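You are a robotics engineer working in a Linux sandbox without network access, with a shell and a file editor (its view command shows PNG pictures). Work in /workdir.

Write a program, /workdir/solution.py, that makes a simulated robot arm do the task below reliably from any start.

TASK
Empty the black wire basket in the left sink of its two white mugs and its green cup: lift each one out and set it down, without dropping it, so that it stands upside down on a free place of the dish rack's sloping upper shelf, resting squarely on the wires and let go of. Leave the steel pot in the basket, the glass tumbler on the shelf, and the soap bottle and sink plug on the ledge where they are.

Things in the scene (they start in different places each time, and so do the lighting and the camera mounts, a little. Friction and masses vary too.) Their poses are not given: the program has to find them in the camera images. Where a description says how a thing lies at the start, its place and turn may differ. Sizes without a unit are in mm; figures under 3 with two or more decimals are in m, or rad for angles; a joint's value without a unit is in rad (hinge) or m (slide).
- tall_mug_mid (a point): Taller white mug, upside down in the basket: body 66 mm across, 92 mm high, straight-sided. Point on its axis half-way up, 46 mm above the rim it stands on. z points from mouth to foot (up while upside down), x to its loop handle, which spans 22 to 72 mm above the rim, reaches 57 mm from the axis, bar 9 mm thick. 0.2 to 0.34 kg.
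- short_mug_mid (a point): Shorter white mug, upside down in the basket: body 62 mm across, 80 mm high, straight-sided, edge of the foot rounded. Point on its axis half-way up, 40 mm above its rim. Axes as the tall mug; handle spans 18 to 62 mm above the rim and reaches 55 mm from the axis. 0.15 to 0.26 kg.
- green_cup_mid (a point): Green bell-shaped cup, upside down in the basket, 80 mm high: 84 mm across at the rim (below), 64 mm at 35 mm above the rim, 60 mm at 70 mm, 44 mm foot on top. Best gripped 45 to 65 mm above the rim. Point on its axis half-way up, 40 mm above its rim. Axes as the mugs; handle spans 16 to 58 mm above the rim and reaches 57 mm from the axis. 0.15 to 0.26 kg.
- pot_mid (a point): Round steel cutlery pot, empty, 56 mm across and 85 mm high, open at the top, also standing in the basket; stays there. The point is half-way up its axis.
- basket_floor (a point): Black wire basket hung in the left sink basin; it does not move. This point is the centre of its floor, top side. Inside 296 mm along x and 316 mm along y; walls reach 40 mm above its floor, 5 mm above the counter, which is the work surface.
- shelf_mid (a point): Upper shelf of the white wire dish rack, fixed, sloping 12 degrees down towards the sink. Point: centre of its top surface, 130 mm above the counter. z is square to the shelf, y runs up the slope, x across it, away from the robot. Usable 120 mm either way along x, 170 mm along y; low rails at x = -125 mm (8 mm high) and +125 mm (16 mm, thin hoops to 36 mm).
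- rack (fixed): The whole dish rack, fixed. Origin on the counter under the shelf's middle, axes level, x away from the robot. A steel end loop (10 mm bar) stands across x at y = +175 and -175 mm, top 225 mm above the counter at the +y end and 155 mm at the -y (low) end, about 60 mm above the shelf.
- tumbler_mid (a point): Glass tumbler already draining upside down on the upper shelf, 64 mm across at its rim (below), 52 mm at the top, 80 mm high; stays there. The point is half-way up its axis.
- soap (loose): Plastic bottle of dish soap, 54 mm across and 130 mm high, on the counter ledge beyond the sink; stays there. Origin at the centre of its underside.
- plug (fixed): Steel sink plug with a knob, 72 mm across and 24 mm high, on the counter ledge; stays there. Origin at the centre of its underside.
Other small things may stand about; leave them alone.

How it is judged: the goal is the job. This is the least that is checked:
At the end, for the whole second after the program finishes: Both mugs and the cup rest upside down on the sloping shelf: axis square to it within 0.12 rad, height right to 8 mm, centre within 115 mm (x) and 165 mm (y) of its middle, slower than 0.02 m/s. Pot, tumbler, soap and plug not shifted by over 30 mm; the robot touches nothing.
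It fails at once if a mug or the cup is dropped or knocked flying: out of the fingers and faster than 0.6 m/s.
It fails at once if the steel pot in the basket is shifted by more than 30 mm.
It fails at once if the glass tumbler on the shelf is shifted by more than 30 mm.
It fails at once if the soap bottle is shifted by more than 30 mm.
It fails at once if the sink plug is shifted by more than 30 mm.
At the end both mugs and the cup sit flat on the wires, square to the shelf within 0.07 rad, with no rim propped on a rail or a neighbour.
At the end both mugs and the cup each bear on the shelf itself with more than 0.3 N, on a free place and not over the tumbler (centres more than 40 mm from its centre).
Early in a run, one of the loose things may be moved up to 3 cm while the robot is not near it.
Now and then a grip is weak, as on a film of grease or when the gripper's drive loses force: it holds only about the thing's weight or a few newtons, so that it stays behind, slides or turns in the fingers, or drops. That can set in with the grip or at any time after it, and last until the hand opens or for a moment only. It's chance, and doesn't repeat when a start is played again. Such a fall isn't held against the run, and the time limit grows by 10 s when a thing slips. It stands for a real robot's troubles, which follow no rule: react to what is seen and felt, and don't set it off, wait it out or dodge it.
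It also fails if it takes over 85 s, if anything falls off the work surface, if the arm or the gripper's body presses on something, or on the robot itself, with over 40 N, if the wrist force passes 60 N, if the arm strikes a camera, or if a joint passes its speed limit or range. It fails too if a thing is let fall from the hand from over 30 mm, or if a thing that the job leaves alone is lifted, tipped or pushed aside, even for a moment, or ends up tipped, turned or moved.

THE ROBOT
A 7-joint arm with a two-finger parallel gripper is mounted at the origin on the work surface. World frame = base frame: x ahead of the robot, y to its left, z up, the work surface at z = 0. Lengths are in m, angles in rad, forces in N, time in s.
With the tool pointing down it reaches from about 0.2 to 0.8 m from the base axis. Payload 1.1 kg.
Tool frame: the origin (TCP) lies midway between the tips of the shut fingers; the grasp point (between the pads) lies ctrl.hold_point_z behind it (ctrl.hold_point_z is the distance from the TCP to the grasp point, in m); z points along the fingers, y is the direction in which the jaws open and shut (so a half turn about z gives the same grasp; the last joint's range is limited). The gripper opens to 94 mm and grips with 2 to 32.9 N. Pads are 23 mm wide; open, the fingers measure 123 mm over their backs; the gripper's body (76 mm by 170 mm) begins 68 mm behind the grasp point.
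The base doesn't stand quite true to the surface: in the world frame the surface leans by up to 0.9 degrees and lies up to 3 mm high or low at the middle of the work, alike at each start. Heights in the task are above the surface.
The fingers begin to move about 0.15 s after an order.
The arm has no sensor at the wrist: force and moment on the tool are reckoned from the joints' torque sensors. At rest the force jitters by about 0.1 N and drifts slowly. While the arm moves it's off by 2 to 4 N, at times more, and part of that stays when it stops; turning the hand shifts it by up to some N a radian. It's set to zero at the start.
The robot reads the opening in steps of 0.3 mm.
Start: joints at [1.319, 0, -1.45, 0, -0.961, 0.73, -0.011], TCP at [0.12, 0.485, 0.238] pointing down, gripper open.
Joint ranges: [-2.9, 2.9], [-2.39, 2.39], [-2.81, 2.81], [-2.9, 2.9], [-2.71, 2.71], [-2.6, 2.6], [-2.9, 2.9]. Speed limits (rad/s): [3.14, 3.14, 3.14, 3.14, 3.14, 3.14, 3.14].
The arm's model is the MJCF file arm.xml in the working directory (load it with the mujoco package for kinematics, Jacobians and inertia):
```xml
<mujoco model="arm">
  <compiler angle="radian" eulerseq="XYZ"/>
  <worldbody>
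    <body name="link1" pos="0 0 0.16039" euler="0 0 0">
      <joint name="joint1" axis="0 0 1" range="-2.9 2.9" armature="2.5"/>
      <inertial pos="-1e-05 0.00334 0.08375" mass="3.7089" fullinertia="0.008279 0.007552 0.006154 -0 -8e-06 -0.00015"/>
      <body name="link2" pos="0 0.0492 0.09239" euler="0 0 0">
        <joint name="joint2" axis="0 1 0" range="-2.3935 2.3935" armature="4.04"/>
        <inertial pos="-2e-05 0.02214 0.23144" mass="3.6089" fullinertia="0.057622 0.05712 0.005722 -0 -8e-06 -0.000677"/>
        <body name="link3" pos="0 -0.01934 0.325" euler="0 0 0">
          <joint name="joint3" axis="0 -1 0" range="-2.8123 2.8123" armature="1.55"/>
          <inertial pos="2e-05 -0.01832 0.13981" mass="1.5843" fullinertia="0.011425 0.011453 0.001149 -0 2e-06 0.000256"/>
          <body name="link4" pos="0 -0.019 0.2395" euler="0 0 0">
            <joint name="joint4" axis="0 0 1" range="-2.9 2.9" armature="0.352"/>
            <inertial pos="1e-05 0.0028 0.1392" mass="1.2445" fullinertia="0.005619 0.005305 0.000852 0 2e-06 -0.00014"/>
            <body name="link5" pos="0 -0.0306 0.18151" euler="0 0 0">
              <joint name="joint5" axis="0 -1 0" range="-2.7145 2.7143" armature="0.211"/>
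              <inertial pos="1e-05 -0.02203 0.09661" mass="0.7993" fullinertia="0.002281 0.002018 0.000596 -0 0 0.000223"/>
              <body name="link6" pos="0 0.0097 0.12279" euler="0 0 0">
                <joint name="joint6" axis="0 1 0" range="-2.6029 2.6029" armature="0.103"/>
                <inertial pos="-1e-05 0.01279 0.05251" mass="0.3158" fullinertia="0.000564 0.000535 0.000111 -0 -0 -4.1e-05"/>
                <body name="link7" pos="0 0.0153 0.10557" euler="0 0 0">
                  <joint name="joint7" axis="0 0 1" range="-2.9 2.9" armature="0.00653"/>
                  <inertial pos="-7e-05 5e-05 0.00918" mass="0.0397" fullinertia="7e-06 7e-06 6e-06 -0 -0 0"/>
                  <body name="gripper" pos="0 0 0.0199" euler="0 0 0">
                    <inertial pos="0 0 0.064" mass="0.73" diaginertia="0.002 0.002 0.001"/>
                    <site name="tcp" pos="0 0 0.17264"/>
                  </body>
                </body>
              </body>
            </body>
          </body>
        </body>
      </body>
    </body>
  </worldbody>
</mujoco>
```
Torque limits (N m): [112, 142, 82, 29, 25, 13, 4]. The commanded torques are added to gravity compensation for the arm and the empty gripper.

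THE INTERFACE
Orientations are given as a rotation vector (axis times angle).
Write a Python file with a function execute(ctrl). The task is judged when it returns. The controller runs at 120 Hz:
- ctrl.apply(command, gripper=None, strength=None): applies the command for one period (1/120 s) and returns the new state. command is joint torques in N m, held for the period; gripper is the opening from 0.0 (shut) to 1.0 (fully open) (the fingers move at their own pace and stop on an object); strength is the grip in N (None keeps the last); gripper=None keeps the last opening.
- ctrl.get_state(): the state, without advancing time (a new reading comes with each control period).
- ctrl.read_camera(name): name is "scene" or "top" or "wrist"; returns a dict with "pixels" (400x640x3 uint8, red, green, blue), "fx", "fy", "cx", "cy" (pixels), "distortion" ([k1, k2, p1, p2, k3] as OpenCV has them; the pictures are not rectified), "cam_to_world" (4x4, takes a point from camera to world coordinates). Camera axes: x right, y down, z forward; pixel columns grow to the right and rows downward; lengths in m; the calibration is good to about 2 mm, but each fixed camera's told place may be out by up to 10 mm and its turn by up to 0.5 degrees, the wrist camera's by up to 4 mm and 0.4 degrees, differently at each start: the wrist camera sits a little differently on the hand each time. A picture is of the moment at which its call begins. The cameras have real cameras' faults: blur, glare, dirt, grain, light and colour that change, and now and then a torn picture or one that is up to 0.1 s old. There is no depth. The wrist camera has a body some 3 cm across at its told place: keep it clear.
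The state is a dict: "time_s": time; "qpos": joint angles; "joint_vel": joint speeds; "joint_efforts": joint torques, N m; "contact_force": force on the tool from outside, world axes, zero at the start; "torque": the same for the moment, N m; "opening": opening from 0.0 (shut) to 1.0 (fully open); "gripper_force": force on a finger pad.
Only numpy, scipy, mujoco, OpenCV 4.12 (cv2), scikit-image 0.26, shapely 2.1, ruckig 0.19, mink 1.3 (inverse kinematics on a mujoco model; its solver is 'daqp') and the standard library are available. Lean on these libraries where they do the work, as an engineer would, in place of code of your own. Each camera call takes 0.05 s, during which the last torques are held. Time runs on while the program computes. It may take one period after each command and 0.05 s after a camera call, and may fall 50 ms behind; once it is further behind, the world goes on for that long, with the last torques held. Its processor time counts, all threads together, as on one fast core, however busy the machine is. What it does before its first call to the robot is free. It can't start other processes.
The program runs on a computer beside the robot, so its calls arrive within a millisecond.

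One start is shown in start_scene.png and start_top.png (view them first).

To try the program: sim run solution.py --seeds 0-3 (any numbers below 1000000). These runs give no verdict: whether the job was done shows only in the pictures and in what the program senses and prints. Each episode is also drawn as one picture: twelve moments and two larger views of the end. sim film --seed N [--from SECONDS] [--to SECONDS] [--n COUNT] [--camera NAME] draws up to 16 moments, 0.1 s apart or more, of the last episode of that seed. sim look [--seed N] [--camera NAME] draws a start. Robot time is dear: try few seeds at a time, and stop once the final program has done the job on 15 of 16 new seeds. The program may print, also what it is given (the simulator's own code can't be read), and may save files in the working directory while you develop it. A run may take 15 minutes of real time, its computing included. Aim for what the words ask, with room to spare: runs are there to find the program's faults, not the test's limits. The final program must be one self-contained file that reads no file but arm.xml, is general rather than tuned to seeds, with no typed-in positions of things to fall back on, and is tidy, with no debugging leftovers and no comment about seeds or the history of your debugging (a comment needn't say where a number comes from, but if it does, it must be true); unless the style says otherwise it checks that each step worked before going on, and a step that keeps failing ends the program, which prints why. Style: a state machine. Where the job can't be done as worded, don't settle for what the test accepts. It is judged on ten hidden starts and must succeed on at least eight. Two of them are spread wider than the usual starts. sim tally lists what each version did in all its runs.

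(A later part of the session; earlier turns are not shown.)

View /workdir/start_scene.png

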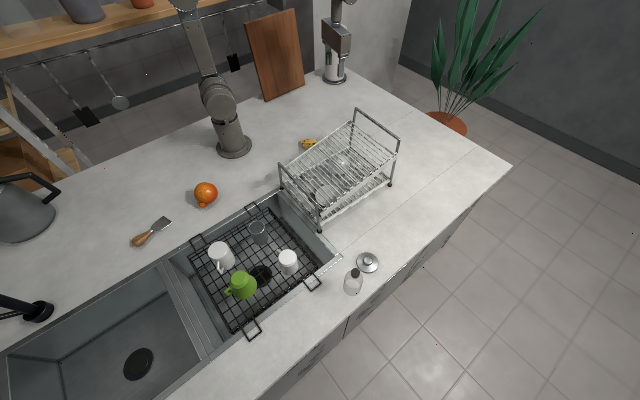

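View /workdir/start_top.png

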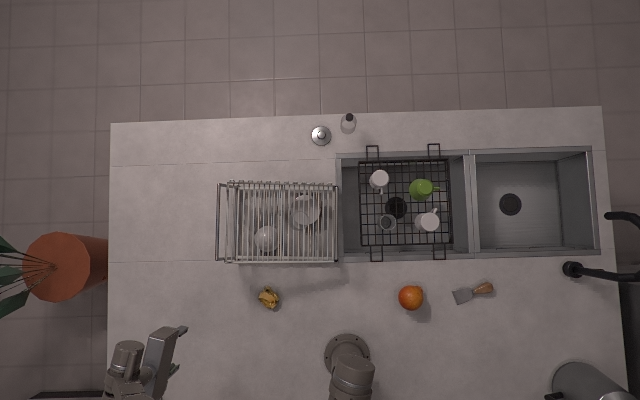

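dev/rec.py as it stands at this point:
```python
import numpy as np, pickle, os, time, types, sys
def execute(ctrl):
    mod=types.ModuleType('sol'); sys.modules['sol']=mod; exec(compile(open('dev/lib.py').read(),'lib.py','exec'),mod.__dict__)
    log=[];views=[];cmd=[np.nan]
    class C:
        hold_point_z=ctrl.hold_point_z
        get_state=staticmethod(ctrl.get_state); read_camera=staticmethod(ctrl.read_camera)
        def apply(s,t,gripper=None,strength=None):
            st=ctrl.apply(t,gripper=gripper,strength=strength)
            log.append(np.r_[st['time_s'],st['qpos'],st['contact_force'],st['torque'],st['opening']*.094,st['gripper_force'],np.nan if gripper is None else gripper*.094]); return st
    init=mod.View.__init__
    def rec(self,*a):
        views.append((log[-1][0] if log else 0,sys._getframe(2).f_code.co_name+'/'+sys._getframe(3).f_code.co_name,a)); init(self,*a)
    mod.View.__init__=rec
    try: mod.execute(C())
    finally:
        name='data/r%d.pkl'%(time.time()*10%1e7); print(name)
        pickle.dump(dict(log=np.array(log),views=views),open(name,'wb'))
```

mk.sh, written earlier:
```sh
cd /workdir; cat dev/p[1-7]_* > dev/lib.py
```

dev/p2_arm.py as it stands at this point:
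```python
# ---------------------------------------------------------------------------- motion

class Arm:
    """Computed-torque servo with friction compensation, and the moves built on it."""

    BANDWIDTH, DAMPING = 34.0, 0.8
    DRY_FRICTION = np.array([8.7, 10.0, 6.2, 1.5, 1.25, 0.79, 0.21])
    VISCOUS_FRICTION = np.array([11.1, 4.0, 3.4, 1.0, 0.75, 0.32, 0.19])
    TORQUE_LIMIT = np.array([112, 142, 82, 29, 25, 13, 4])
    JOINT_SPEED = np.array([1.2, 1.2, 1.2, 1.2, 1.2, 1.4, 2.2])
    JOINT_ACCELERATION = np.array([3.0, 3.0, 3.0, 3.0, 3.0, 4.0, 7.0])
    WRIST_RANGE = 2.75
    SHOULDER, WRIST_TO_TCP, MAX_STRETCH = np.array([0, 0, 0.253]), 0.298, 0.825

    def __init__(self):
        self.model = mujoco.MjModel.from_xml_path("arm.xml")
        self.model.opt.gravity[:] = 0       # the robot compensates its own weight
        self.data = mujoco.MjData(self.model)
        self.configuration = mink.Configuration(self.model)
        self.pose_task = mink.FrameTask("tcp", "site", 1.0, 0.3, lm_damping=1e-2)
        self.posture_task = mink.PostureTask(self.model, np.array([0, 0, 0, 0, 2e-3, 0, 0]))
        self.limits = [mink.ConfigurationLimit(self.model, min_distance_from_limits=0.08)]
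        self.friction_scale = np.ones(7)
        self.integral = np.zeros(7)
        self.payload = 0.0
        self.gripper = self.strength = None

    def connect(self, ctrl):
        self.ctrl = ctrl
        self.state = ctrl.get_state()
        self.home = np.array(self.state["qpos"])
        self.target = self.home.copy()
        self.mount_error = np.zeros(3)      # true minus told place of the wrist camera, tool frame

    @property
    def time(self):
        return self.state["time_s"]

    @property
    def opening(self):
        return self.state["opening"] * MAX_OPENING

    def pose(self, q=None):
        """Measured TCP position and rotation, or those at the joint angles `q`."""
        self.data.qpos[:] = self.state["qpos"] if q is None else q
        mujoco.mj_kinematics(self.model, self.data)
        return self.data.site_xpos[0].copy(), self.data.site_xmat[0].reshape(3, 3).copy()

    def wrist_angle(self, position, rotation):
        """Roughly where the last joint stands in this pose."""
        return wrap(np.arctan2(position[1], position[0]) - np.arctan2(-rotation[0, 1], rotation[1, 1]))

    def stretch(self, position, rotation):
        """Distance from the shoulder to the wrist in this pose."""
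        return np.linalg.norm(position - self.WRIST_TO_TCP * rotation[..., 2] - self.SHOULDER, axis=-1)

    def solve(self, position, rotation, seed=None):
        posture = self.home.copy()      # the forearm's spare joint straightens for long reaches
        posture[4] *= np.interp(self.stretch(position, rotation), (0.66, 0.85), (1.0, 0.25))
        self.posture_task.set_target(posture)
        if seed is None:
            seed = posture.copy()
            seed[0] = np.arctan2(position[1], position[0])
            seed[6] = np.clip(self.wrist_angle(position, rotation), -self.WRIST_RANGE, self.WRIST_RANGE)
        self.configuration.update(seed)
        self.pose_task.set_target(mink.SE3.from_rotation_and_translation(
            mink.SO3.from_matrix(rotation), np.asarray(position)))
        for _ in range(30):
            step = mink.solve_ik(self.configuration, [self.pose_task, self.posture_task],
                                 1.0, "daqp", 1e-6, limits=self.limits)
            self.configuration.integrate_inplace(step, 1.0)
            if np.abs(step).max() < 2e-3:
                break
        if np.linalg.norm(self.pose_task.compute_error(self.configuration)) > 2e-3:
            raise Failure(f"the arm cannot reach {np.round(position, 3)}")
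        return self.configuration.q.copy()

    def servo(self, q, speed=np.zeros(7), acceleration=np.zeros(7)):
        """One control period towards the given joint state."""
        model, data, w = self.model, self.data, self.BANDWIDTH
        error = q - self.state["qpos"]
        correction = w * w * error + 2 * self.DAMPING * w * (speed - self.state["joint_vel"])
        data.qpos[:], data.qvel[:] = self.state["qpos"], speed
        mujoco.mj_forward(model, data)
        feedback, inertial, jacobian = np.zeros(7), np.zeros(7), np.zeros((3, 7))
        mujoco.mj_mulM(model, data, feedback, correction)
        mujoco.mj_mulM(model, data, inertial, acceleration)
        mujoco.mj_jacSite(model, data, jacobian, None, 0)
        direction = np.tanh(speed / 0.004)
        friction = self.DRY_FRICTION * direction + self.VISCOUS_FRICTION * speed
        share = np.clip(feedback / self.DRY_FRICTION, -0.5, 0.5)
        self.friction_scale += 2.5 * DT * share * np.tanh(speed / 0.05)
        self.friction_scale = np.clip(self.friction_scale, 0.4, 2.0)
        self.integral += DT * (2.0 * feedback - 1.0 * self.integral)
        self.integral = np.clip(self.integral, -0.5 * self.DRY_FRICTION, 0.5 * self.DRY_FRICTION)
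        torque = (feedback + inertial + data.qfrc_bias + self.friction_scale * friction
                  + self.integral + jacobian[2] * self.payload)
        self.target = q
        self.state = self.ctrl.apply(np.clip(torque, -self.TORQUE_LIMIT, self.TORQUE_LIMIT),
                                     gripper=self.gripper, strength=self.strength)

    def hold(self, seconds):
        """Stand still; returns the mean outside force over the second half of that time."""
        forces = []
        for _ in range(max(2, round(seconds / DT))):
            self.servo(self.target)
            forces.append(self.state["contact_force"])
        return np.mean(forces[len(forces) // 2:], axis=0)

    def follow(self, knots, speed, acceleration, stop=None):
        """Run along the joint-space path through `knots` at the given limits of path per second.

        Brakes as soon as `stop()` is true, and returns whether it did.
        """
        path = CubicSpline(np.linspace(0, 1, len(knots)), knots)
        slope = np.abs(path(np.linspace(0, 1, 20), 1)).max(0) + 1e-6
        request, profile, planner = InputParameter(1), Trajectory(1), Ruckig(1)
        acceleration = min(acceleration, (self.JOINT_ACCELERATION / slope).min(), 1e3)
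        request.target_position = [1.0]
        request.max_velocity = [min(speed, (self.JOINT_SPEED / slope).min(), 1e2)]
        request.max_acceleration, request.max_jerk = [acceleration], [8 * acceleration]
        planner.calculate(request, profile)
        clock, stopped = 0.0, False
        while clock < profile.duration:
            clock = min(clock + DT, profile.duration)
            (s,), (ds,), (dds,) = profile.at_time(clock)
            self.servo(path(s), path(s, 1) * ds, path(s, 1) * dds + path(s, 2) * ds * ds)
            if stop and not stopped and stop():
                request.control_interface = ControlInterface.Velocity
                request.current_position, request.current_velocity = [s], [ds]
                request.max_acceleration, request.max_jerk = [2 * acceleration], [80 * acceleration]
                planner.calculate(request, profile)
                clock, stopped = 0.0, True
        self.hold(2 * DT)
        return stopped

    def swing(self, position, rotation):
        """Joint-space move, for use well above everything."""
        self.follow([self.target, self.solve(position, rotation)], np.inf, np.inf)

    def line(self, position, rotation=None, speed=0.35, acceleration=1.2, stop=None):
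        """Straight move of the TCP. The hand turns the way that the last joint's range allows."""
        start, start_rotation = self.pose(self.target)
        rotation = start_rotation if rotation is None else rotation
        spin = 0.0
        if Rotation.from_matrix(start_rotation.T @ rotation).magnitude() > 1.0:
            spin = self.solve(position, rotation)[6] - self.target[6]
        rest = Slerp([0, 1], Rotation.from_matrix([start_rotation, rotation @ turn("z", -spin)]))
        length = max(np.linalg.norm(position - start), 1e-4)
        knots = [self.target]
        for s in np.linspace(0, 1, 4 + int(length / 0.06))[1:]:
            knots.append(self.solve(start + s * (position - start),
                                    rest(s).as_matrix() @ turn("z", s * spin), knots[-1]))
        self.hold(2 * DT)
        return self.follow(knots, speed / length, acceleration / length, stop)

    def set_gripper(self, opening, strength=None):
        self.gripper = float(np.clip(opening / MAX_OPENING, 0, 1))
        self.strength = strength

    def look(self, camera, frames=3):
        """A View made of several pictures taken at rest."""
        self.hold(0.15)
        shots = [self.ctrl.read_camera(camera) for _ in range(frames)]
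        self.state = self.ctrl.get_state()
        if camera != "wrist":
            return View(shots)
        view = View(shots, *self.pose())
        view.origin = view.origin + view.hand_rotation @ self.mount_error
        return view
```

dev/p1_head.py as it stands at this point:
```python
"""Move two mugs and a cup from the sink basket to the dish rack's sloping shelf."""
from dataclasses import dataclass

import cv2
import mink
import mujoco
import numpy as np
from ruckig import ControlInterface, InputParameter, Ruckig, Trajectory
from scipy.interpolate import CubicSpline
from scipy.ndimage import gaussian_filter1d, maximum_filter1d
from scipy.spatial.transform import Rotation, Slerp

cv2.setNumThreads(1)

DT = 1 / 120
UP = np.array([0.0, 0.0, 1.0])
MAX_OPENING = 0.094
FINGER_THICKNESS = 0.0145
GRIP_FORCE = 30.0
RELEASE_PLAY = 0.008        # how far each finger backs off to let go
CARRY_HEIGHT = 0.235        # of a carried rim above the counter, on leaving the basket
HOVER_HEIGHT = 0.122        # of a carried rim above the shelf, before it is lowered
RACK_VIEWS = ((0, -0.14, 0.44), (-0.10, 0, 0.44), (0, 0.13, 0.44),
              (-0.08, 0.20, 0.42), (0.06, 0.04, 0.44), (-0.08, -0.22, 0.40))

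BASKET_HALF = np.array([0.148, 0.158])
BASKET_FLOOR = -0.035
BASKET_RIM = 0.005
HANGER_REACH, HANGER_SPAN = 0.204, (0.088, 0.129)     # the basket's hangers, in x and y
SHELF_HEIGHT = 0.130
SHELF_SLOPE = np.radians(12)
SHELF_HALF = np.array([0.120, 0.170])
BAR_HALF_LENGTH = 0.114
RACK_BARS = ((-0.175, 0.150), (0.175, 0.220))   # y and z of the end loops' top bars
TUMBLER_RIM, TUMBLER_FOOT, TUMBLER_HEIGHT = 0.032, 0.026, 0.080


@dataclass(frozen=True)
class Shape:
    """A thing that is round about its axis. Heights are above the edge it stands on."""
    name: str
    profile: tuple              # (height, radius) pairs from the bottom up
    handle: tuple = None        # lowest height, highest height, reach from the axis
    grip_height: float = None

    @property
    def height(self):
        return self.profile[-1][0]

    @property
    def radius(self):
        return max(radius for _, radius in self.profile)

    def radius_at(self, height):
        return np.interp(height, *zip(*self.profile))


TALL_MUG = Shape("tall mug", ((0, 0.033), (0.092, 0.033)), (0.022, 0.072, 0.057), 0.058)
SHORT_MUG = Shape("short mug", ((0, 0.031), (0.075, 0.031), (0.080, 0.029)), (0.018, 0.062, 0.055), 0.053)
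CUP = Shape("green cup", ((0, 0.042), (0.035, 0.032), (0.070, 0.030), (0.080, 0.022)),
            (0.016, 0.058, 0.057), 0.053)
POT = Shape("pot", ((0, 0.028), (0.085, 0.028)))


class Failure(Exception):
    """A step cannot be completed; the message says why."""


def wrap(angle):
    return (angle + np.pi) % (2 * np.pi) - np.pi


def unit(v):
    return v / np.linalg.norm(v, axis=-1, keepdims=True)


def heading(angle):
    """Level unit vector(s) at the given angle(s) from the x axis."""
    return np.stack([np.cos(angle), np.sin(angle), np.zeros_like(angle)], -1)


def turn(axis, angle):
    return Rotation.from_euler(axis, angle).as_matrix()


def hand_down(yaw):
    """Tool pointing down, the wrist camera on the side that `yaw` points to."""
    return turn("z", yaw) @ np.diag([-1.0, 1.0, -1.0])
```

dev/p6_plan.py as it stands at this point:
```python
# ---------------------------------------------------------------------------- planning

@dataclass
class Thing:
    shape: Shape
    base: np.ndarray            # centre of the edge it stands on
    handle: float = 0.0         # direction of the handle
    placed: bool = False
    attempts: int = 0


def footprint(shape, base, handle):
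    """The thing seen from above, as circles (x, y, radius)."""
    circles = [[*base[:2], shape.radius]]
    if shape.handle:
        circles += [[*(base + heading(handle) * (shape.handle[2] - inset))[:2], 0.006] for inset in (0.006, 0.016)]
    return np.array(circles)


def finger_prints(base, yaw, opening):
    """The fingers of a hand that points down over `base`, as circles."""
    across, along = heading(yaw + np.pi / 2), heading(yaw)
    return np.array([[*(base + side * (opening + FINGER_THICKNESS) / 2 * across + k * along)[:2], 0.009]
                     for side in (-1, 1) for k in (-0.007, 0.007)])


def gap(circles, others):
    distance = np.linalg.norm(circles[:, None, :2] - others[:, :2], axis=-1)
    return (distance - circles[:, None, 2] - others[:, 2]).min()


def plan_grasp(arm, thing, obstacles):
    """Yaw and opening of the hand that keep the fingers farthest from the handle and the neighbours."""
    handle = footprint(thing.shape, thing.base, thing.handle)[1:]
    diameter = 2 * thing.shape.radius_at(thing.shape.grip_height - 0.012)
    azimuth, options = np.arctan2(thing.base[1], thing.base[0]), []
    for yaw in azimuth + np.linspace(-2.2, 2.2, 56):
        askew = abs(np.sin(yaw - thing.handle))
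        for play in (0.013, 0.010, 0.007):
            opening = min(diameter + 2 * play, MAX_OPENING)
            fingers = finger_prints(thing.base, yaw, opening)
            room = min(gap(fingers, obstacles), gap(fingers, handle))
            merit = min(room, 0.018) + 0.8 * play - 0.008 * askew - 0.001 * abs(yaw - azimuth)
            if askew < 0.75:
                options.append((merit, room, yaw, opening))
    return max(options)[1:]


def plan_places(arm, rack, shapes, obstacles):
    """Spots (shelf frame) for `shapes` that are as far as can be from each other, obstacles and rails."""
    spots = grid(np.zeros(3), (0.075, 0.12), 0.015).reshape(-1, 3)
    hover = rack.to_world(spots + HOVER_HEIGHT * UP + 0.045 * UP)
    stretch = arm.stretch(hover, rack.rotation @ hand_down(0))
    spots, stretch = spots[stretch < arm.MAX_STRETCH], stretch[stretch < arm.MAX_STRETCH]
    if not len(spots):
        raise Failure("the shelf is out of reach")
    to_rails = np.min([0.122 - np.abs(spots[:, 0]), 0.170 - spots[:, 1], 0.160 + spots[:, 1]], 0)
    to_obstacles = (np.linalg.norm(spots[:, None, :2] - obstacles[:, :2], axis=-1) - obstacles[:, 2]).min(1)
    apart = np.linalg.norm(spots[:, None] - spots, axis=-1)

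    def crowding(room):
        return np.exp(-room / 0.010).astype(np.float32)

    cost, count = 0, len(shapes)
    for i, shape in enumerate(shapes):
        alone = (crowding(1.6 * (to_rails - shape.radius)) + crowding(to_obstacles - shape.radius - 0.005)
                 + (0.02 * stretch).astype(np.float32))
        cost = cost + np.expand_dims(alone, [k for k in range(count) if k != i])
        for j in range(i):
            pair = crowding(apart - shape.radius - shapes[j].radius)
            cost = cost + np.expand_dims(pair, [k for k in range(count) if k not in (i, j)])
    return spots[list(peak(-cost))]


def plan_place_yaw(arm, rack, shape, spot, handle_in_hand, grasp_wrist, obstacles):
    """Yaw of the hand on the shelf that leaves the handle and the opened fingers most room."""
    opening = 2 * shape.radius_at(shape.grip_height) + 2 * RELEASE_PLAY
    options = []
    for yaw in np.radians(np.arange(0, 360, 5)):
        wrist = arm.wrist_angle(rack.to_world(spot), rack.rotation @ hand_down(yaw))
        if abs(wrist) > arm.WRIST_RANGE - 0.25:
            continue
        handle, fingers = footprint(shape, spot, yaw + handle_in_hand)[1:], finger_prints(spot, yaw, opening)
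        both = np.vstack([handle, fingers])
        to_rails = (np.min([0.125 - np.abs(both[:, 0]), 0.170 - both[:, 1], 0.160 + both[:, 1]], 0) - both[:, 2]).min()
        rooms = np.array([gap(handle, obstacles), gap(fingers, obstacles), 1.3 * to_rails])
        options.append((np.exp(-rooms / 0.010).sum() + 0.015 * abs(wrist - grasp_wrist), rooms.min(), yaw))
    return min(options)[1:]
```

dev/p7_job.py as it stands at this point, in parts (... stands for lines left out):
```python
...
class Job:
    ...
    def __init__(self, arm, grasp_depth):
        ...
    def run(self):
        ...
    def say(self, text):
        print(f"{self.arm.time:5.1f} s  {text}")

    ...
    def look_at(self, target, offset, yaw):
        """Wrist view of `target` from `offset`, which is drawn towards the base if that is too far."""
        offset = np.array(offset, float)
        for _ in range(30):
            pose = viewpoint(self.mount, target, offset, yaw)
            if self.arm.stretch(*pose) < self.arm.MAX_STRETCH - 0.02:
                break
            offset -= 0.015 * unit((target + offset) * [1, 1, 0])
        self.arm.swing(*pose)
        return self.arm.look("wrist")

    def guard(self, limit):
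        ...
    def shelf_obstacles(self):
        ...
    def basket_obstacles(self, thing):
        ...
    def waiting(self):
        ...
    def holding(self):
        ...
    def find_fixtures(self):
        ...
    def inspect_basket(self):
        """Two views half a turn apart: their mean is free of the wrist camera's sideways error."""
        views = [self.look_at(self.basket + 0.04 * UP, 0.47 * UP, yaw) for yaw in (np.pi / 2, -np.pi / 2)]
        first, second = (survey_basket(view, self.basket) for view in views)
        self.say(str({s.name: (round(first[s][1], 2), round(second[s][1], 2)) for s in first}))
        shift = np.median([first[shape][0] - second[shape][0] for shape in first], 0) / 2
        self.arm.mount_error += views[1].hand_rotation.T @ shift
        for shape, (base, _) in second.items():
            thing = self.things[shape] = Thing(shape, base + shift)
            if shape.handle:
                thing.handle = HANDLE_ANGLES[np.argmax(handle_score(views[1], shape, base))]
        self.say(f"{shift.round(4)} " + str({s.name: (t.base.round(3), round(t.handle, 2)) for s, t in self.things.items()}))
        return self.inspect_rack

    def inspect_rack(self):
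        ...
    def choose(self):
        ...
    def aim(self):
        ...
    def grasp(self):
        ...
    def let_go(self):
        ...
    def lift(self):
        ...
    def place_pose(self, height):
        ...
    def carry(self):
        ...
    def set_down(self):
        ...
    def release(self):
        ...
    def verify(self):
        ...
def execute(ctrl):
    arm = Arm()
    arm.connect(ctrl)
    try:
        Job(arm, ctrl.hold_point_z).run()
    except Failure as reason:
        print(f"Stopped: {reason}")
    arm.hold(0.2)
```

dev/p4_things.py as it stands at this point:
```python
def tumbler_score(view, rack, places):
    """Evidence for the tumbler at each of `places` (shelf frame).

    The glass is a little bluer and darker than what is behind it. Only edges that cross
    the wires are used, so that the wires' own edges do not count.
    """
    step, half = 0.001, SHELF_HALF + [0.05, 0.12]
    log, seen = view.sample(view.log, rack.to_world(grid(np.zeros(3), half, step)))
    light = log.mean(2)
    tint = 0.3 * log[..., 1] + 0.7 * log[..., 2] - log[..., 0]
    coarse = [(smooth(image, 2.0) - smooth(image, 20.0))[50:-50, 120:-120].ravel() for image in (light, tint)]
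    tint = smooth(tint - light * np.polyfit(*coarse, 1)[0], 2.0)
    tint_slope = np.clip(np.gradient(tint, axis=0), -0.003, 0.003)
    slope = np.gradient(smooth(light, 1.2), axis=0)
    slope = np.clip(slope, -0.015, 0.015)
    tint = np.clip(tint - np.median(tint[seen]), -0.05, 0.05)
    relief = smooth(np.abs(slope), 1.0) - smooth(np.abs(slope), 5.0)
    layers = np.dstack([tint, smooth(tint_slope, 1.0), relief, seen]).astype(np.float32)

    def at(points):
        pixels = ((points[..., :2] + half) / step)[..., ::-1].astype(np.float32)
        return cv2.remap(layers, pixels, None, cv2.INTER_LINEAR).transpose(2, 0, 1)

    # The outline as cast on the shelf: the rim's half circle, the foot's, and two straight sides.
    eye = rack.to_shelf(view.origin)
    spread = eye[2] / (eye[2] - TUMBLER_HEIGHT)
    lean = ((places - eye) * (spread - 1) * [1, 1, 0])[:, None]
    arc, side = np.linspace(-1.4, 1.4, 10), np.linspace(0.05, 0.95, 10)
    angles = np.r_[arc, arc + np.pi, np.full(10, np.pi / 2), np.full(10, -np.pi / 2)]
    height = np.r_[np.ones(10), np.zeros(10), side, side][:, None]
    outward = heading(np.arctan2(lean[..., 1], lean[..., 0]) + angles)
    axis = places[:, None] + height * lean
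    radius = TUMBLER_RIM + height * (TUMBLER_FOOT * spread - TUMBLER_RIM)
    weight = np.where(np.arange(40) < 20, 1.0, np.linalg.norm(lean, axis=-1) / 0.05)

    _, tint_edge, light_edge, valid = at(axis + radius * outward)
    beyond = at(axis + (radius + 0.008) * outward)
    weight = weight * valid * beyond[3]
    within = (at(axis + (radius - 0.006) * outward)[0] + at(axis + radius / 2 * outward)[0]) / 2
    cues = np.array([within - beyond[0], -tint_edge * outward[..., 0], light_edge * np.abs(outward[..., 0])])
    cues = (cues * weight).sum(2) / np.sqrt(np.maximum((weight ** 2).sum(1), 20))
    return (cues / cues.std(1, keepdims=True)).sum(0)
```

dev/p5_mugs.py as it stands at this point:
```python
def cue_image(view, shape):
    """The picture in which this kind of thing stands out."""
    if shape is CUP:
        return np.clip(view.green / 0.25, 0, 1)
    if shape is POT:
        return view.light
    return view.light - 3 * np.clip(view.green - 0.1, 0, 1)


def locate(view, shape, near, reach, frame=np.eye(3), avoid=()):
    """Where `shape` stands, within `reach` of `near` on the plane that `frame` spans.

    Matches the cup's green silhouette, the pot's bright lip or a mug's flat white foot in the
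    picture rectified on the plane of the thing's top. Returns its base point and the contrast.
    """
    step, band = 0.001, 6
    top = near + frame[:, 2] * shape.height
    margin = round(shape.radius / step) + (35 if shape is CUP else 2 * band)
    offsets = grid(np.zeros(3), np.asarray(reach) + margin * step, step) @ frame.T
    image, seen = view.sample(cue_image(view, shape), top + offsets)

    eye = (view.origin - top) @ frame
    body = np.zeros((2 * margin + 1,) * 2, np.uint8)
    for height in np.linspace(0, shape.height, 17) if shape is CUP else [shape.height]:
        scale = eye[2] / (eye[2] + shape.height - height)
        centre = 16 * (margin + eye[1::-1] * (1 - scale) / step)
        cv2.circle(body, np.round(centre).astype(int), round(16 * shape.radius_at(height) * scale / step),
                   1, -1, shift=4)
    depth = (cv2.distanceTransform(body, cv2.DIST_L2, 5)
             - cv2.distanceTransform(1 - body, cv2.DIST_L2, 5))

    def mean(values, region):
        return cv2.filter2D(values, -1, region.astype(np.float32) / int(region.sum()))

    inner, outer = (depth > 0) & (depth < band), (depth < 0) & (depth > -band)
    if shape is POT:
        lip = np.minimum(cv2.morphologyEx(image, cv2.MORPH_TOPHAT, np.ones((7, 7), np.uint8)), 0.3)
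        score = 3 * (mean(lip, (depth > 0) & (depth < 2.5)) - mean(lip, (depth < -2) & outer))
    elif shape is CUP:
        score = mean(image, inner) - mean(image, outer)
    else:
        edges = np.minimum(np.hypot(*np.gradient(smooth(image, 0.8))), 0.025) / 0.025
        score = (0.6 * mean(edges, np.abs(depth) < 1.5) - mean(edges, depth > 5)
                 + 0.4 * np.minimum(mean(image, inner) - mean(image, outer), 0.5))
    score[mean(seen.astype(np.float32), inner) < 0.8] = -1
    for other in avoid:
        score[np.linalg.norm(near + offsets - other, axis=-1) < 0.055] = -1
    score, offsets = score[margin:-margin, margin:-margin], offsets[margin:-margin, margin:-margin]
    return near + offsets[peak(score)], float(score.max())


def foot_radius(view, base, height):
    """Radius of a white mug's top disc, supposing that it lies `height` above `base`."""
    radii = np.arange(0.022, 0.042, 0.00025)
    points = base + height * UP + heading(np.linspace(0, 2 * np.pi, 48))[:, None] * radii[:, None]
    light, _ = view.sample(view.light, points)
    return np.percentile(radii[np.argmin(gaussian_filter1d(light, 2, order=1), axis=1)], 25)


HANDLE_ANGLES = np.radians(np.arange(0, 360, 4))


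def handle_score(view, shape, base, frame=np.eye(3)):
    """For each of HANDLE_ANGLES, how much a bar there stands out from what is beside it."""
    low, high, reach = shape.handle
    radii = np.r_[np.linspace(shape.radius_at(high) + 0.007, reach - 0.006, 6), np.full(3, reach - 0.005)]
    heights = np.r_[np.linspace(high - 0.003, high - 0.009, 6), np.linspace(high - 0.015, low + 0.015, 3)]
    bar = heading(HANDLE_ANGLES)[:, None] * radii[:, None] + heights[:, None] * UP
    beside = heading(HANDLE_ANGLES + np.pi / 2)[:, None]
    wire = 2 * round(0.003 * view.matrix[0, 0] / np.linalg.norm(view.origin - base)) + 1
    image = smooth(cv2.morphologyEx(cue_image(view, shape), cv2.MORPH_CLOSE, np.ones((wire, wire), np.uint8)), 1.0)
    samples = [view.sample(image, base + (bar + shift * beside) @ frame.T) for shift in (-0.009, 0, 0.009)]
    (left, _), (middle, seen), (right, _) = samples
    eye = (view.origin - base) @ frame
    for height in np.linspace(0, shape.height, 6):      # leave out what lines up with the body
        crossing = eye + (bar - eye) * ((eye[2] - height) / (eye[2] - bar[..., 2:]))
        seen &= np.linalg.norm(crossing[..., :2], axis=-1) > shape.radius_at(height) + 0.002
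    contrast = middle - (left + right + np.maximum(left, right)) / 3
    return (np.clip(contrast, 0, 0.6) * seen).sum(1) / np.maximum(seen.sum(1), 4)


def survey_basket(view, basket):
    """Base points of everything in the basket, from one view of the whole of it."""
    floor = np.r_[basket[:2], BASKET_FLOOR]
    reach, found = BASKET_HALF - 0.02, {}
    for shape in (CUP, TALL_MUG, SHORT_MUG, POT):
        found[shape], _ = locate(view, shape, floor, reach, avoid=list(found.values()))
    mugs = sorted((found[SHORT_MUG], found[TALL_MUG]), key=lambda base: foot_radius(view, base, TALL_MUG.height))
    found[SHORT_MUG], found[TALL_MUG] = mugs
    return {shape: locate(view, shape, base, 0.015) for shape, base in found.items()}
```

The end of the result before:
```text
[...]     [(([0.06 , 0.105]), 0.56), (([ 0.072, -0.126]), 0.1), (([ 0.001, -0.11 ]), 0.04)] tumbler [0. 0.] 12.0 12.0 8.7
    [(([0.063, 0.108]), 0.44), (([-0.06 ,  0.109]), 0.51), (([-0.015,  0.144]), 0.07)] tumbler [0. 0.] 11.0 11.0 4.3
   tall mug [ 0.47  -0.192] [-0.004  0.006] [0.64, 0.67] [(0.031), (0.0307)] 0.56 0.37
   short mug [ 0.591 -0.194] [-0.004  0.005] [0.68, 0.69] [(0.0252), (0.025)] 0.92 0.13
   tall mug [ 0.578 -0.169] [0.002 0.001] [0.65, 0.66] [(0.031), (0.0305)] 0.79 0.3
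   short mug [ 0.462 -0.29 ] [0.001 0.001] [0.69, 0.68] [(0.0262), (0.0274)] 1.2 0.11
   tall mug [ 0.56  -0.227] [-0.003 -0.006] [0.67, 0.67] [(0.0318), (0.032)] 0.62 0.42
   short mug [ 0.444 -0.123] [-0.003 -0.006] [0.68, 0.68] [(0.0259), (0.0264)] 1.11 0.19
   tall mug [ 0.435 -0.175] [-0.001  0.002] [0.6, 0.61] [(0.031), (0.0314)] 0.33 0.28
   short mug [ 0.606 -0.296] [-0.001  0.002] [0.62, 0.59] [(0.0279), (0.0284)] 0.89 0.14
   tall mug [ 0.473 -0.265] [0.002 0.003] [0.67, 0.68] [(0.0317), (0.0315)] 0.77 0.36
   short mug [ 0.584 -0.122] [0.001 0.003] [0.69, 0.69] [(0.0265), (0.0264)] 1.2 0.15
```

```bash
cd /workdir; python3 - <<'E'
s=open('dev/p2_arm.py').read()
a=s.index('    def line(self'); b=s.index('    def set_gripper')
s=s[:a]+'''    def move(self, position, rotation=None, via=(), speed=0.38, acceleration=1.2, stop=None):
        """Move the TCP in straight lines, rounding the corners at the `via` points.

        With corners, the hand turns only between the first and the last of them.
        """
        start, start_rotation = self.pose(self.target)
        rotation = start_rotation if rotation is None else rotation
        spin = 0.0
        if Rotation.from_matrix(start_rotation.T @ rotation).magnitude() > 1.0:
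            spin = self.solve(position, rotation)[6] - self.target[6]   # the way round the joint allows
        rest = Slerp([0, 1], Rotation.from_matrix([start_rotation, rotation @ turn("z", -spin)]))
        points = rounded([start, *via, position])
        along = np.r_[0, np.cumsum(np.linalg.norm(np.diff(points, axis=0), axis=1) + 1e-6)]
        length = along[-1]
        window = (along[1], along[-2]) if via else (0, length)
        knots = [self.target]
        for s in np.linspace(0, length, 4 + int(length / (0.025 if via else 0.06)))[1:]:
            share = np.interp(s, window, (0, 1))
            share = share * share * (3 - 2 * share) if via else share
            knots.append(self.solve(np.array([np.interp(s, along, axis) for axis in points.T]),
                                    rest(share).as_matrix() @ turn("z", share * spin), knots[-1]))
        self.hold(2 * DT)
        return self.follow(knots, speed / length, acceleration / length, stop)

    def bump_test(self, limit):
        """A test, to be made each period, for a sudden change of over `limit` in the outside force."""
        level = np.array(self.state["contact_force"])

        def bumped():
            change = self.state["contact_force"] - level
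            level[:] += change * DT / 0.5
            return np.linalg.norm(change) > limit
        return bumped

'''+s[b:]
s=s.replace('''class Arm:''','''def rounded(corners, blend=0.05):
    """Points along the polyline through `corners`, each corner cut by a parabola."""
    points, t = [corners[0]], np.linspace(0, 1, 9)[:, None]
    for before, corner, after in zip(corners, corners[1:], corners[2:]):
        a, b = (corner + unit(end - corner) * min(blend, 0.48 * np.linalg.norm(end - corner))
                for end in (before, after))
        points += list((1 - t) ** 2 * a + 2 * t * (1 - t) * corner + t ** 2 * b)
    return np.array(points + [corners[-1]])


class Arm:''')
s=s.replace('''        """Stand still; returns the mean outside force over the second half of that time."""
        forces = []
        for _ in range(max(2, round(seconds / DT))):
            self.servo(self.target)
            forces.append(self.state["contact_force"])
        return np.mean(forces[len(forces) // 2:], axis=0)
''','''        """Stand still for `seconds`, or `until()` is true."""
        for _ in range(round(seconds / DT)):
            self.servo(self.target)
            if until and until():
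                break
''').replace("def hold(self, seconds):","def hold(self, seconds, until=None):")
open('dev/p2_arm.py','w').write(s)

s=open('dev/p6_plan.py').read()
a=s.index('@dataclass'); b=s.index('def finger_prints')
s=s[:a]+'''@dataclass(eq=False)
class Thing:
    shape: Shape
    base: np.ndarray            # centre of the edge it stands on
    frame: np.ndarray           # axes of the surface it stands on
    handle: float = 0.0         # direction of the handle in that frame
    placed: bool = False
    attempts: int = 0


def footprint(shape, base, handle):
    """The thing seen from above, as circles (x, y, radius)."""
    circles = [[*base[:2], shape.radius]]
    if shape.handle:
        for inset in (0.006, 0.016):
            circles.append([*(base + heading(handle) * (shape.handle[2] - inset))[:2], 0.006])
    return np.array(circles)


'''+s[b:]
a=s.index('def plan_grasp'); b=s.index('def plan_places')
s=s[:a]+'''def room_to_rails(circles):
    x, y, radius = np.transpose(circles)
    return np.min([RAILS_X - np.abs(x), y - LOOPS_Y[0], LOOPS_Y[1] - y], 0) - radius


def plan_grasp(arm, thing, neighbours, basket, rack):
    """Room left, yaw and opening of the grasp that stays clearest of everything but the thing's body."""
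    base = thing.base @ thing.frame
    obstacles = np.vstack([footprint(thing.shape, base, thing.handle)[1:]] + [
        footprint(other.shape, other.base @ thing.frame, other.handle) for other in neighbours])
    in_basket = thing.base[2] < BASKET_FLOOR / 2
    diameter = 2 * thing.shape.radius_at(thing.shape.grip_height - 0.012)
    options = []
    for yaw in np.radians(np.arange(0, 360, 4)):
        hand = thing.frame @ hand_down(yaw)
        wrist, askew = abs(arm.wrist_angle(thing.base, hand)), abs(np.sin(yaw - thing.handle))
        if wrist > 2.3 or askew > 0.75:
            continue
        body = thing.base + BODY_CORNERS @ hand.T
        body_room = np.inf
        if thing.base[2] < SHELF_HEIGHT / 2:    # the hand's body comes down as far as the rack's low end
            body_room = np.max(np.abs(rack.to_shelf(body * [1, 1, 0] + SHELF_HEIGHT * UP)[:, :2])
                               - [0.135, 0.185], axis=1).min()
        if in_basket:                           # and as far as things on the ledges
            body_room = min(body_room, HANGER_REACH + 0.01 - np.abs(body[:, 0] - basket[0]).max())
        for play in (0.013, 0.010, 0.007):
            opening = min(diameter + 2 * play, MAX_OPENING)
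            fingers = finger_prints(base, yaw, opening)
            room = min(gap(fingers, obstacles), body_room)
            if in_basket:                       # the fingertips end level with its walls' top
                room = min(room, (BASKET_HALF - np.abs(fingers[:, :2] - basket[:2])).min())
            merit = min(room, 0.018) + 0.8 * play - 0.008 * askew - 0.001 * wrist
            options.append((merit, room, yaw, opening))
    return max(options)[1:]


'''+s[b:]
s=s.replace('''    """Spots (shelf frame) for `shapes` that are as far as can be from each other, obstacles and rails."""''','''    """Spots (shelf frame) for `shapes`, as far as can be from each other, the obstacles and the rails.

    The first goes high up the slope if it can, so that later ones are not carried over it.
    """''')
s=s.replace("to_rails = np.min([0.122 - np.abs(spots[:, 0]), 0.170 - spots[:, 1], 0.160 + spots[:, 1]], 0)","to_rails = room_to_rails(spots)")
s=s.replace("+ (0.02 * stretch).astype(np.float32))","+ (0.02 * stretch - (0.05 if i == 0 < count - 1 else 0) * spots[:, 1]).astype(np.float32))")
s=s.replace('''        both = np.vstack([handle, fingers])
        to_rails = (np.min([0.125 - np.abs(both[:, 0]), 0.170 - both[:, 1], 0.160 + both[:, 1]], 0) - both[:, 2]).min()
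''','''        to_rails = room_to_rails(np.vstack([handle, fingers])).min()
''').replace("0.015 * abs(wrist - grasp_wrist)","0.025 * abs(wrist - grasp_wrist)")
open('dev/p6_plan.py','w').write(s)

s=open('dev/p1_head.py').read()
a=s.index('CARRY_HEIGHT'); b=s.index('RACK_VIEWS')
s=s[:a]+'''BODY_CORNERS = np.array([(x, y, 0) for x in (-0.038, 0.038) for y in (-0.085, 0.085)])
LIFT_HEIGHT = 0.155         # of the rim above what it stood on, where the carry turns towards the rack
ENTRY_HEIGHT = 0.230        # of the rim above the counter, on passing the rack's low end
HOVER_HEIGHT = 0.138        # of the rim above the shelf, where the carry turns down
CREEP_HEIGHT = 0.040        # below this it is lowered by feel
SEEN = 0.3                  # least match at which a thing counts as seen
'''+s[b:]
s=s.replace("BAR_HALF_LENGTH","RAILS_X, LOOPS_Y = 0.122, (-0.160, 0.170)     # inner edges, in the shelf frame\nBAR_HALF_LENGTH").replace("GRIP_FORCE = 30.0","GRIP_FORCE = 32.0")
open('dev/p1_head.py','w').write(s)
E
cat > dev/p7_job.py <<'E'
# ---------------------------------------------------------------------------- the job

class Job:
    """The state machine. Each state is a method that returns the next state, or None at the end.

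    find_fixtures > inspect_basket > inspect_rack > choose > aim > grasp > carry > set_down > verify,
    then choose again. A bad or weak grip leads through put_back and let_go to aim, and a thing
    that is not where it should be leads to search.
    """

    def __init__(self, arm, grasp_depth):
        self.arm, self.grasp_depth = arm, grasp_depth
        self.things, self.current = [], None
        self.places = grid(np.zeros(3), SHELF_HALF - 0.02, 0.003).reshape(-1, 3)
        self.tumblers = []      # every place on the shelf where the tumbler has been seen
        self.bad_spots = []     # places on the shelf where something unseen was in the way
        self.surveys = 0

    def run(self):
        state = self.find_fixtures
        while state:
            state = state()

    def say(self, text):
        print(f"{self.arm.time:5.1f} s  {text}")

    # ---- what is known

    def waiting(self):
        return [thing for thing in self.things if thing.shape.handle and not thing.placed]

    def shelf_obstacles(self):
        circles = [[*place[:2], TUMBLER.radius] for place in self.tumblers + self.bad_spots]
        for thing in self.things:
            if thing.placed:
                circles += list(footprint(thing.shape, self.rack.to_shelf(thing.base), thing.handle))
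        return np.array(circles)

    def best_grasp(self, thing):
        neighbours = [other for other in self.things if other is not thing]
        neighbours += [Thing(TUMBLER, self.rack.to_world(place), self.rack.rotation) for place in self.tumblers]
        return plan_grasp(self.arm, thing, neighbours, self.basket, self.rack)

    def tool_pose(self, base, frame, yaw, height):
        """Tool pose that holds the current thing with its rim `height` above `base`."""
        up = height + self.current.shape.grip_height - self.grasp_depth
        return base + up * frame[:, 2], frame @ hand_down(yaw)

    def pick_pose(self, height):
        return self.tool_pose(self.current.base, self.current.frame, self.pick_yaw, height)

    def place_pose(self, height):
        return self.tool_pose(self.rack.to_world(self.spot), self.rack.rotation, self.place_yaw, height)

    def height_above(self, pose_at):
        position, rotation = pose_at(0)
        return (position - self.arm.pose()[0]) @ rotation[:, 2]

    def holding(self):
        return self.arm.opening > 0.040

    def grip_is_weak(self):
        return self.arm.state["gripper_force"] < 0.8 * GRIP_FORCE or abs(self.arm.opening - self.width) > 0.0015

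    # ---- shared actions

    def look_at(self, target, offset, yaw):
        """Wrist view of `target` from `offset`, which is drawn towards the base if that is too far."""
        offset = np.array(offset, float)
        for _ in range(30):
            pose = viewpoint(self.mount, target, offset, yaw)
            if self.arm.stretch(*pose) < self.arm.MAX_STRETCH - 0.02:
                break
            offset -= 0.015 * unit((target + offset) * [1, 1, 0])
        self.arm.swing(*pose)
        return self.arm.look("wrist")

    def rise(self, height):
        position = self.arm.pose()[0]
        if position[2] < height:
            self.arm.move(np.r_[position[:2], height])

    def lower(self, pose_at):
        """Lower the held thing until it is felt to stand, or is lost; returns the height reached."""
        arm, stopped = self.arm, False
        for height, speed, force in ((CREEP_HEIGHT, 0.25, 8), (-0.008, 0.035, 5)):
            if not stopped and self.height_above(pose_at) > height + 0.002:
                bumped = arm.bump_test(force)
                stopped = arm.move(*pose_at(height), speed=speed, stop=lambda: bumped() or not self.holding())
        return self.height_above(pose_at)

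    def open_hand(self):
        """Back the fingers off the current thing, and check that they are off."""
        arm = self.arm
        opening = min(max(self.width, arm.opening) + 2 * RELEASE_PLAY, MAX_OPENING)
        arm.set_gripper(opening, GRIP_FORCE)
        arm.hold(0.2)
        arm.payload = 0.0
        arm.hold(1.5, until=lambda: arm.opening > opening - 0.002)
        if arm.opening < opening - 0.008:
            raise Failure("the hand does not open")
        arm.hold(0.1)

    def recheck_tumbler(self, view):
        distance = np.linalg.norm(self.places - self.tumblers[0], axis=1)
        score = tumbler_score(view, self.rack, self.places)
        best = np.argmax(np.where(distance < 0.036, score, -np.inf))
        if score[best] > score[distance < 0.008].max() + 3:
            self.say(f"the tumbler has moved to {self.places[best, :2].round(3)}")
            self.tumblers.append(self.places[best])

    # ---- states

    def find_fixtures(self):
        top, wrist = self.arm.look("top"), self.arm.look("wrist", 1)
        to_hand = wrist.hand_rotation.T
        self.mount = to_hand @ (wrist.origin - wrist.hand_position), to_hand @ wrist.rotation
        self.basket, self.rack = find_basket(top), find_rack(top)
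        self.say(f"basket near {self.basket[:2].round(3)}, rack near {self.rack.centre[:2].round(3)}")
        self.rise(0.37)
        return self.inspect_basket

    def inspect_basket(self):
        """Two views half a turn apart: their mean is free of the wrist camera's sideways error."""
        self.surveys += 1
        if self.surveys > 3:
            raise Failure("cannot make out the mugs, the cup and the pot in the basket")
        offset = (-0.03 * (self.surveys - 1), 0, 0.47 + 0.02 * (self.surveys - 1))
        views = [self.look_at(self.basket + 0.04 * UP, offset, yaw) for yaw in (np.pi / 2, -np.pi / 2)]
        first, second = (survey_basket(view, self.basket) for view in views)
        self.basket = np.mean([find_basket(view, self.basket) for view in views], 0)
        shifts = [(first[shape][0] - second[shape][0]) / 2 for shape in first]
        shift = np.median(shifts, 0)
        self.things = []
        for shape in first:
            view, found, sign = (views[1], second, 1) if is_seen(shape, second[shape][1]) else (views[0], first, -1)
            base, match = found[shape]
            if not is_seen(shape, match) or np.linalg.norm(shift) > 0.012:
                return self.inspect_basket
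            handle = find_handle(view, shape, base) if shape.handle else 0.0
            self.things.append(Thing(shape, base + sign * shift, np.eye(3), handle))
            self.say(f"{shape.name} at {self.things[-1].base[:2].round(3)}")
        self.arm.mount_error += views[1].hand_rotation.T @ shift
        return self.inspect_rack

    def inspect_rack(self):
        """Fit the rack, then gather views until one place stands out as the tumbler's."""
        views, scores = [], []
        for offset in RACK_VIEWS:
            views.append(self.look_at(self.rack.centre + 0.03 * UP, offset, self.rack.yaw))
            if len(views) < 3:
                continue
            if len(views) == 3:
                self.rack = refine_rack(views, refine_rack(views, self.rack, 0.04), 0.02)
            scores += [tumbler_score(view, self.rack, self.places) for view in views[len(scores):]]
            score = np.sum(scores, 0) / np.sqrt(len(scores))
            best = self.places[np.argmax(score)]
            lead = score.max() - score[np.linalg.norm(self.places - best, axis=1) > 0.04].max()
            if lead > 7:
                break
        if lead < 2:
            raise Failure("cannot make out the tumbler on the shelf")
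        self.say(f"shelf at {self.rack.centre[:2].round(3)}, turned {self.rack.yaw:.2f}; "
                 f"tumbler at {best[:2].round(3)} on it (lead {lead:.0f})")
        self.tumblers = [best]
        self.recheck_tumbler(views[-1])
        return self.choose

    def choose(self):
        """Take next what is easiest to get at; among equals, the tallest."""
        if not self.waiting():
            self.say("both mugs and the cup stand on the shelf")
            return None
        self.current = max(self.waiting(),
                           key=lambda thing: min(self.best_grasp(thing)[0], 0.018) + 0.01 * thing.shape.height)
        return self.aim

    def aim(self):
        """Look again from straight above: the thing or its neighbours may have been moved."""
        thing = self.current
        thing.attempts += 1
        if thing.attempts > 5:
            raise Failure(f"five attempts at the {thing.shape.name} have failed")
        view = self.look_at(thing.base + thing.shape.height * UP, 0.35 * UP, self.best_grasp(thing)[1])
        for other in self.things:
            if other.placed:
                continue
            base, match = locate(view, other.shape, other.base, 0.038, other.frame)
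            if is_seen(other.shape, match):
                if np.linalg.norm(base - other.base) > 0.008:
                    self.say(f"the {other.shape.name} has moved by {(base - other.base)[:2].round(3)}")
                other.base = base
            elif other is thing:
                self.last_seen = thing.base
                return self.search
        thing.handle = find_handle(view, thing.shape, thing.base, thing.frame)
        return self.grasp

    def grasp(self):
        arm, thing = self.arm, self.current
        room, self.pick_yaw, opening = self.best_grasp(thing)
        self.plan_placing()
        self.say(f"taking the {thing.shape.name} ({room * 1000:.0f} mm of room) to {self.spot[:2].round(3)}")
        self.width = opening - 2 * RELEASE_PLAY
        arm.set_gripper(opening, GRIP_FORCE)
        arm.move(*self.pick_pose(0.065))
        if arm.move(*self.pick_pose(0), speed=0.1, stop=arm.bump_test(7)):
            self.say("the fingers met something on the way down")
            return self.let_go
        arm.set_gripper(0, GRIP_FORCE)
        arm.hold(1.0, until=lambda: arm.state["gripper_force"] > 0.9 * GRIP_FORCE)
        arm.hold(0.1)
        self.width = arm.opening
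        if abs(self.width - 2 * thing.shape.radius_at(thing.shape.grip_height)) > 0.007 or self.grip_is_weak():
            self.say(f"bad grip: {self.width * 1000:.0f} mm wide, {arm.state['gripper_force']:.0f} N")
            self.width = opening - 2 * RELEASE_PLAY
            return self.let_go
        return self.carry

    def plan_placing(self):
        thing, obstacles = self.current, self.shelf_obstacles()
        shapes = [thing.shape] + [other.shape for other in self.waiting() if other is not thing]
        spots = plan_places(self.arm, self.rack, shapes, obstacles)
        reserved = [[*spot[:2], shape.radius] for spot, shape in zip(spots[1:], shapes[1:])]
        self.spot = spots[0]
        if gap(np.array([[*self.spot[:2], thing.shape.radius]]), obstacles) < 0.005:
            raise Failure(f"no free place on the shelf for the {thing.shape.name}")
        _, self.place_yaw = plan_place_yaw(
            self.arm, self.rack, thing.shape, self.spot, thing.handle - self.pick_yaw,
            self.arm.wrist_angle(*self.pick_pose(0)), np.vstack([obstacles] + reserved))

    def carry(self):
        """One smooth move to just above the spot. A grip that weakens on the way up is given up."""
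        arm, thing = self.arm, self.current
        lifted, hover = self.pick_pose(LIFT_HEIGHT)[0], self.place_pose(HOVER_HEIGHT)[0]
        entry_z = ENTRY_HEIGHT + thing.shape.grip_height - self.grasp_depth
        start_y, end_y = ((point - self.rack.centre) @ heading(self.rack.yaw + np.pi / 2) for point in (lifted, hover))
        entry_y = RACK_BARS[0][0] - 0.07
        if start_y < entry_y - 0.06:
            entry = lifted + (hover - lifted) * (entry_y - start_y) / (end_y - start_y)
            via = [lifted, np.r_[entry[:2], entry_z], hover]
        else:
            via = [np.r_[lifted[:2], max(lifted[2], entry_z + 0.02)], hover]
        bumped, self.slipped = arm.bump_test(14), False

        def rising():
            return np.linalg.norm(np.cross(arm.pose()[0] - thing.base, thing.frame[:, 2])) < 0.015

        def trouble():
            self.slipped |= self.grip_is_weak()
            return bumped() or not self.holding() or (self.slipped and rising())

        arm.payload = TYPICAL_WEIGHT
        stopped = arm.move(*self.place_pose(CREEP_HEIGHT), via=via, stop=trouble)
        if self.slipped:
            self.say("the grip weakened")
        if not self.holding():
            return self.dropped
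        if not stopped:
            return self.set_down
        if self.height_above(self.pick_pose) < 0.005 or np.linalg.norm((arm.pose()[0] - lifted)[:2]) < 0.06:
            return self.put_back
        if self.height_above(self.place_pose) > CREEP_HEIGHT + 0.02 or not self.slipped:
            self.say("bumped into something on the way")
            return self.retreat
        return self.set_down

    def retreat(self):
        """Take the thing back to where it came from, and do not try that spot again."""
        self.bad_spots.append(self.spot)
        self.rise(0.34)
        self.arm.move(*self.pick_pose(0.3 - self.current.base[2]))
        return self.put_back

    def put_back(self):
        height = self.lower(self.pick_pose)
        if not self.holding():
            return self.dropped
        if height > 0.06:
            raise Failure(f"cannot put the {self.current.shape.name} back")
        return self.let_go

    def let_go(self):
        self.open_hand()
        self.arm.move(*self.pick_pose(0.17))
        return self.aim

    def set_down(self):
        arm, thing = self.arm, self.current
        height = self.lower(self.place_pose)
        if not self.holding():
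            return self.dropped
        self.say(f"touched down at {height * 1000:+.0f} mm")
        if height > 0.018 and not (self.slipped or self.grip_is_weak()):
            return self.retreat
        if height > 0.010:      # it has slid or turned: a light grip lets it square up on the wires
            arm.set_gripper(0, SEATING_FORCE)
            arm.hold(0.3)
            arm.move(*self.place_pose(max(height - 0.012, 0.003)), speed=0.025, stop=arm.bump_test(15))
        self.open_hand()
        arm.move(*self.place_pose(0.12), speed=0.3)
        thing.base, thing.frame = self.rack.to_world(self.spot), self.rack.rotation
        thing.handle += self.place_yaw - self.pick_yaw
        return self.verify

    def verify(self):
        thing = self.current
        for offset in RACK_VIEWS[0], RACK_VIEWS[1]:
            view = self.look_at(self.rack.centre + 0.03 * UP, offset, self.rack.yaw)
            base, match = locate(view, thing.shape, thing.base, 0.035, thing.frame)
            if is_seen(thing.shape, match):
                self.say(f"the {thing.shape.name} stands {np.linalg.norm(base - thing.base) * 1000:.0f} mm from its spot")
                thing.base = base
                self.recheck_tumbler(view)
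                return self.judge
        self.last_seen = thing.base
        return self.search

    def judge(self):
        """A thing on the shelf is done with only if its rim is clear of the rails and its neighbours."""
        thing = self.current
        rim = footprint(thing.shape, self.rack.to_shelf(thing.base), thing.handle)[:1]
        thing.placed = min(room_to_rails(rim)[0], gap(rim, self.shelf_obstacles())) > 0
        return self.choose

    def dropped(self):
        self.say(f"the {self.current.shape.name} has left the fingers")
        self.last_seen = self.arm.pose()[0]
        self.arm.payload = 0.0
        self.rise(min(self.last_seen[2] + 0.08, 0.34))
        self.arm.set_gripper(MAX_OPENING, GRIP_FORCE)
        self.rise(0.30)
        return self.search

    def search(self):
        """Find the current thing again, in the basket, on the shelf or on the counter."""
        thing = self.current
        others = [other.base for other in self.things if other is not thing]
        self.rise(0.30)
        for target in (self.last_seen, self.basket, self.rack.centre):
            target = np.r_[target[:2], 0.10]
            view = self.look_at(target, 0.47 * UP, 0.0)
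            supports = ((np.r_[self.basket[:2], BASKET_FLOOR], BASKET_HALF - 0.025, np.eye(3)),
                        (self.rack.centre, SHELF_HALF - 0.015, self.rack.rotation),
                        (target * [1, 1, 0], (0.14, 0.25), np.eye(3)))
            for near, reach, frame in supports:
                base, match = locate(view, thing.shape, near, reach, frame, others)
                self.say(f"search {base.round(3)} {match:.2f}")
                if is_seen(thing.shape, match - 0.1):
                    thing.base, thing.frame = base, frame
                    thing.handle = find_handle(view, thing.shape, base, frame)
                    return self.judge if near is self.rack.centre else self.aim
        raise Failure(f"cannot find the {thing.shape.name} standing upside down anywhere")


def execute(ctrl):
    arm = Arm()
    arm.connect(ctrl)
    try:
        Job(arm, ctrl.hold_point_z).run()
    except Failure as reason:
        print(f"Stopped: {reason}")
    arm.hold(0.2)
E
python3 - <<'E'
s=open('/workdir/dev/p1_head.py').read()
s=s.replace("TUMBLER_RIM, TUMBLER_FOOT, TUMBLER_HEIGHT = 0.032, 0.026, 0.080\n","").replace('''POT = Shape''','''TUMBLER = Shape("tumbler", ((0, 0.032), (0.080, 0.026)))
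POT = Shape''').replace("SEEN = 0.3                  # least match at which a thing counts as seen\n","").replace("RELEASE_PLAY =","SEATING_FORCE = 3.0\nTYPICAL_WEIGHT = 2.2\nRELEASE_PLAY =")
open('/workdir/dev/p1_head.py','w').write(s)
s=open('/workdir/dev/p4_things.py').read()
s=s.replace("TUMBLER_RIM","TUMBLER.radius").replace("TUMBLER_HEIGHT","TUMBLER.height").replace("TUMBLER_FOOT","TUMBLER.radius_at(TUMBLER.height)")
open('/workdir/dev/p4_things.py','w').write(s)
s=open('/workdir/dev/p5_mugs.py').read()
s=s.replace("def foot_radius",'''def is_seen(shape, match):
    return match > (0.15 if shape is POT else 0.3)


def foot_radius''').replace('''def handle_score(view, shape, base, frame=np.eye(3)):
    """For each of HANDLE_ANGLES, how much a bar there stands out from what is beside it."""
''','''def find_handle(view, shape, base, frame=np.eye(3)):
    """Direction in which a bar most stands out from what is beside it."""
    angles = np.radians(np.arange(0, 360, 4))
''').replace("HANDLE_ANGLES = np.radians(np.arange(0, 360, 4))\n\n\n","").replace("HANDLE_ANGLES","angles").replace("return (np.clip(contrast, 0, 0.6) * seen).sum(1) / np.maximum(seen.sum(1), 4)","return angles[np.argmax((np.clip(contrast, 0, 0.6) * seen).sum(1) / np.maximum(seen.sum(1), 4))]")
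open('/workdir/dev/p5_mugs.py','w').write(s)
E
sh dev/mk.sh; sim run dev/rec.py --seeds 12-13
```

```text
seed 12: ran (42.27 s, 1.52 s of it while the program computed)
  peaks (forces smoothed over 0.04 s; joint_speed as a share of its limit): {'wrist_N': 10.5, 'joint_speed': 0.71}
  printed:
      0.5 s  basket near [ 0.508 -0.16 ], rack near [0.573 0.28 ]
      6.1 s  green cup at [ 0.44  -0.131]
      6.1 s  tall mug at [ 0.597 -0.262]
      6.1 s  short mug at [ 0.476 -0.23 ]
      6.1 s  pot at [ 0.569 -0.107]
     10.6 s  shelf at [0.573 0.276], turned 0.10; tumbler at [0.036 0.021] on it (lead 19)
     12.8 s  taking the tall mug (18 mm of room) to [-0.06   0.105]
     19.0 s  touched down at +6 mm
     21.3 s  the tall mug stands 1 mm from its spot
     22.9 s  taking the green cup (36 mm of room) to [-0.045 -0.075]
     28.4 s  touched down at +3 mm
     30.7 s  the green cup stands 2 mm from its spot
     32.2 s  taking the short mug (45 mm of room) to [ 0.06  -0.105]
     38.3 s  touched down at +3 mm
     40.6 s  the short mug stands 2 mm from its spot
     40.6 s  both mugs and the cup stand on the shelf
    data/r2150329.pkl
seed 13: ran (42.34 s, 1.57 s of it while the program computed)
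  peaks (forces smoothed over 0.04 s; joint_speed as a share of its limit): {'wrist_N': 8.28, 'joint_speed': 0.71}
  printed:
      0.5 s  basket near [ 0.544 -0.172], rack near [0.59  0.272]
      6.1 s  green cup at [ 0.606 -0.143]
      6.1 s  tall mug at [ 0.502 -0.111]
      6.1 s  short mug at [ 0.578 -0.243]
      6.1 s  pot at [ 0.462 -0.24 ]
     10.5 s  shelf at [0.585 0.268], turned 0.11; tumbler at [-0.036  0.003] on it (lead 21)
     12.7 s  taking the tall mug (32 mm of room) to [0.06  0.105]
     18.7 s  touched down at +4 mm
     21.1 s  the tall mug stands 4 mm from its spot
     22.5 s  taking the green cup (22 mm of room) to [ 0.045 -0.09 ]
     28.0 s  touched down at +3 mm
     30.3 s  the green cup stands 2 mm from its spot
     31.7 s  taking the short mug (45 mm of room) to [-0.06   0.105]
     37.8 s  touched down at +6 mm
     40.7 s  the short mug stands 3 mm from its spot
     40.7 s  both mugs and the cup stand on the shelf
    data/r2150312.pkl
seed 12 drawn, picture: /workdir/pics/film_15_12.png
seed 13 drawn, picture: /workdir/pics/film_15_13.png
2 run
```

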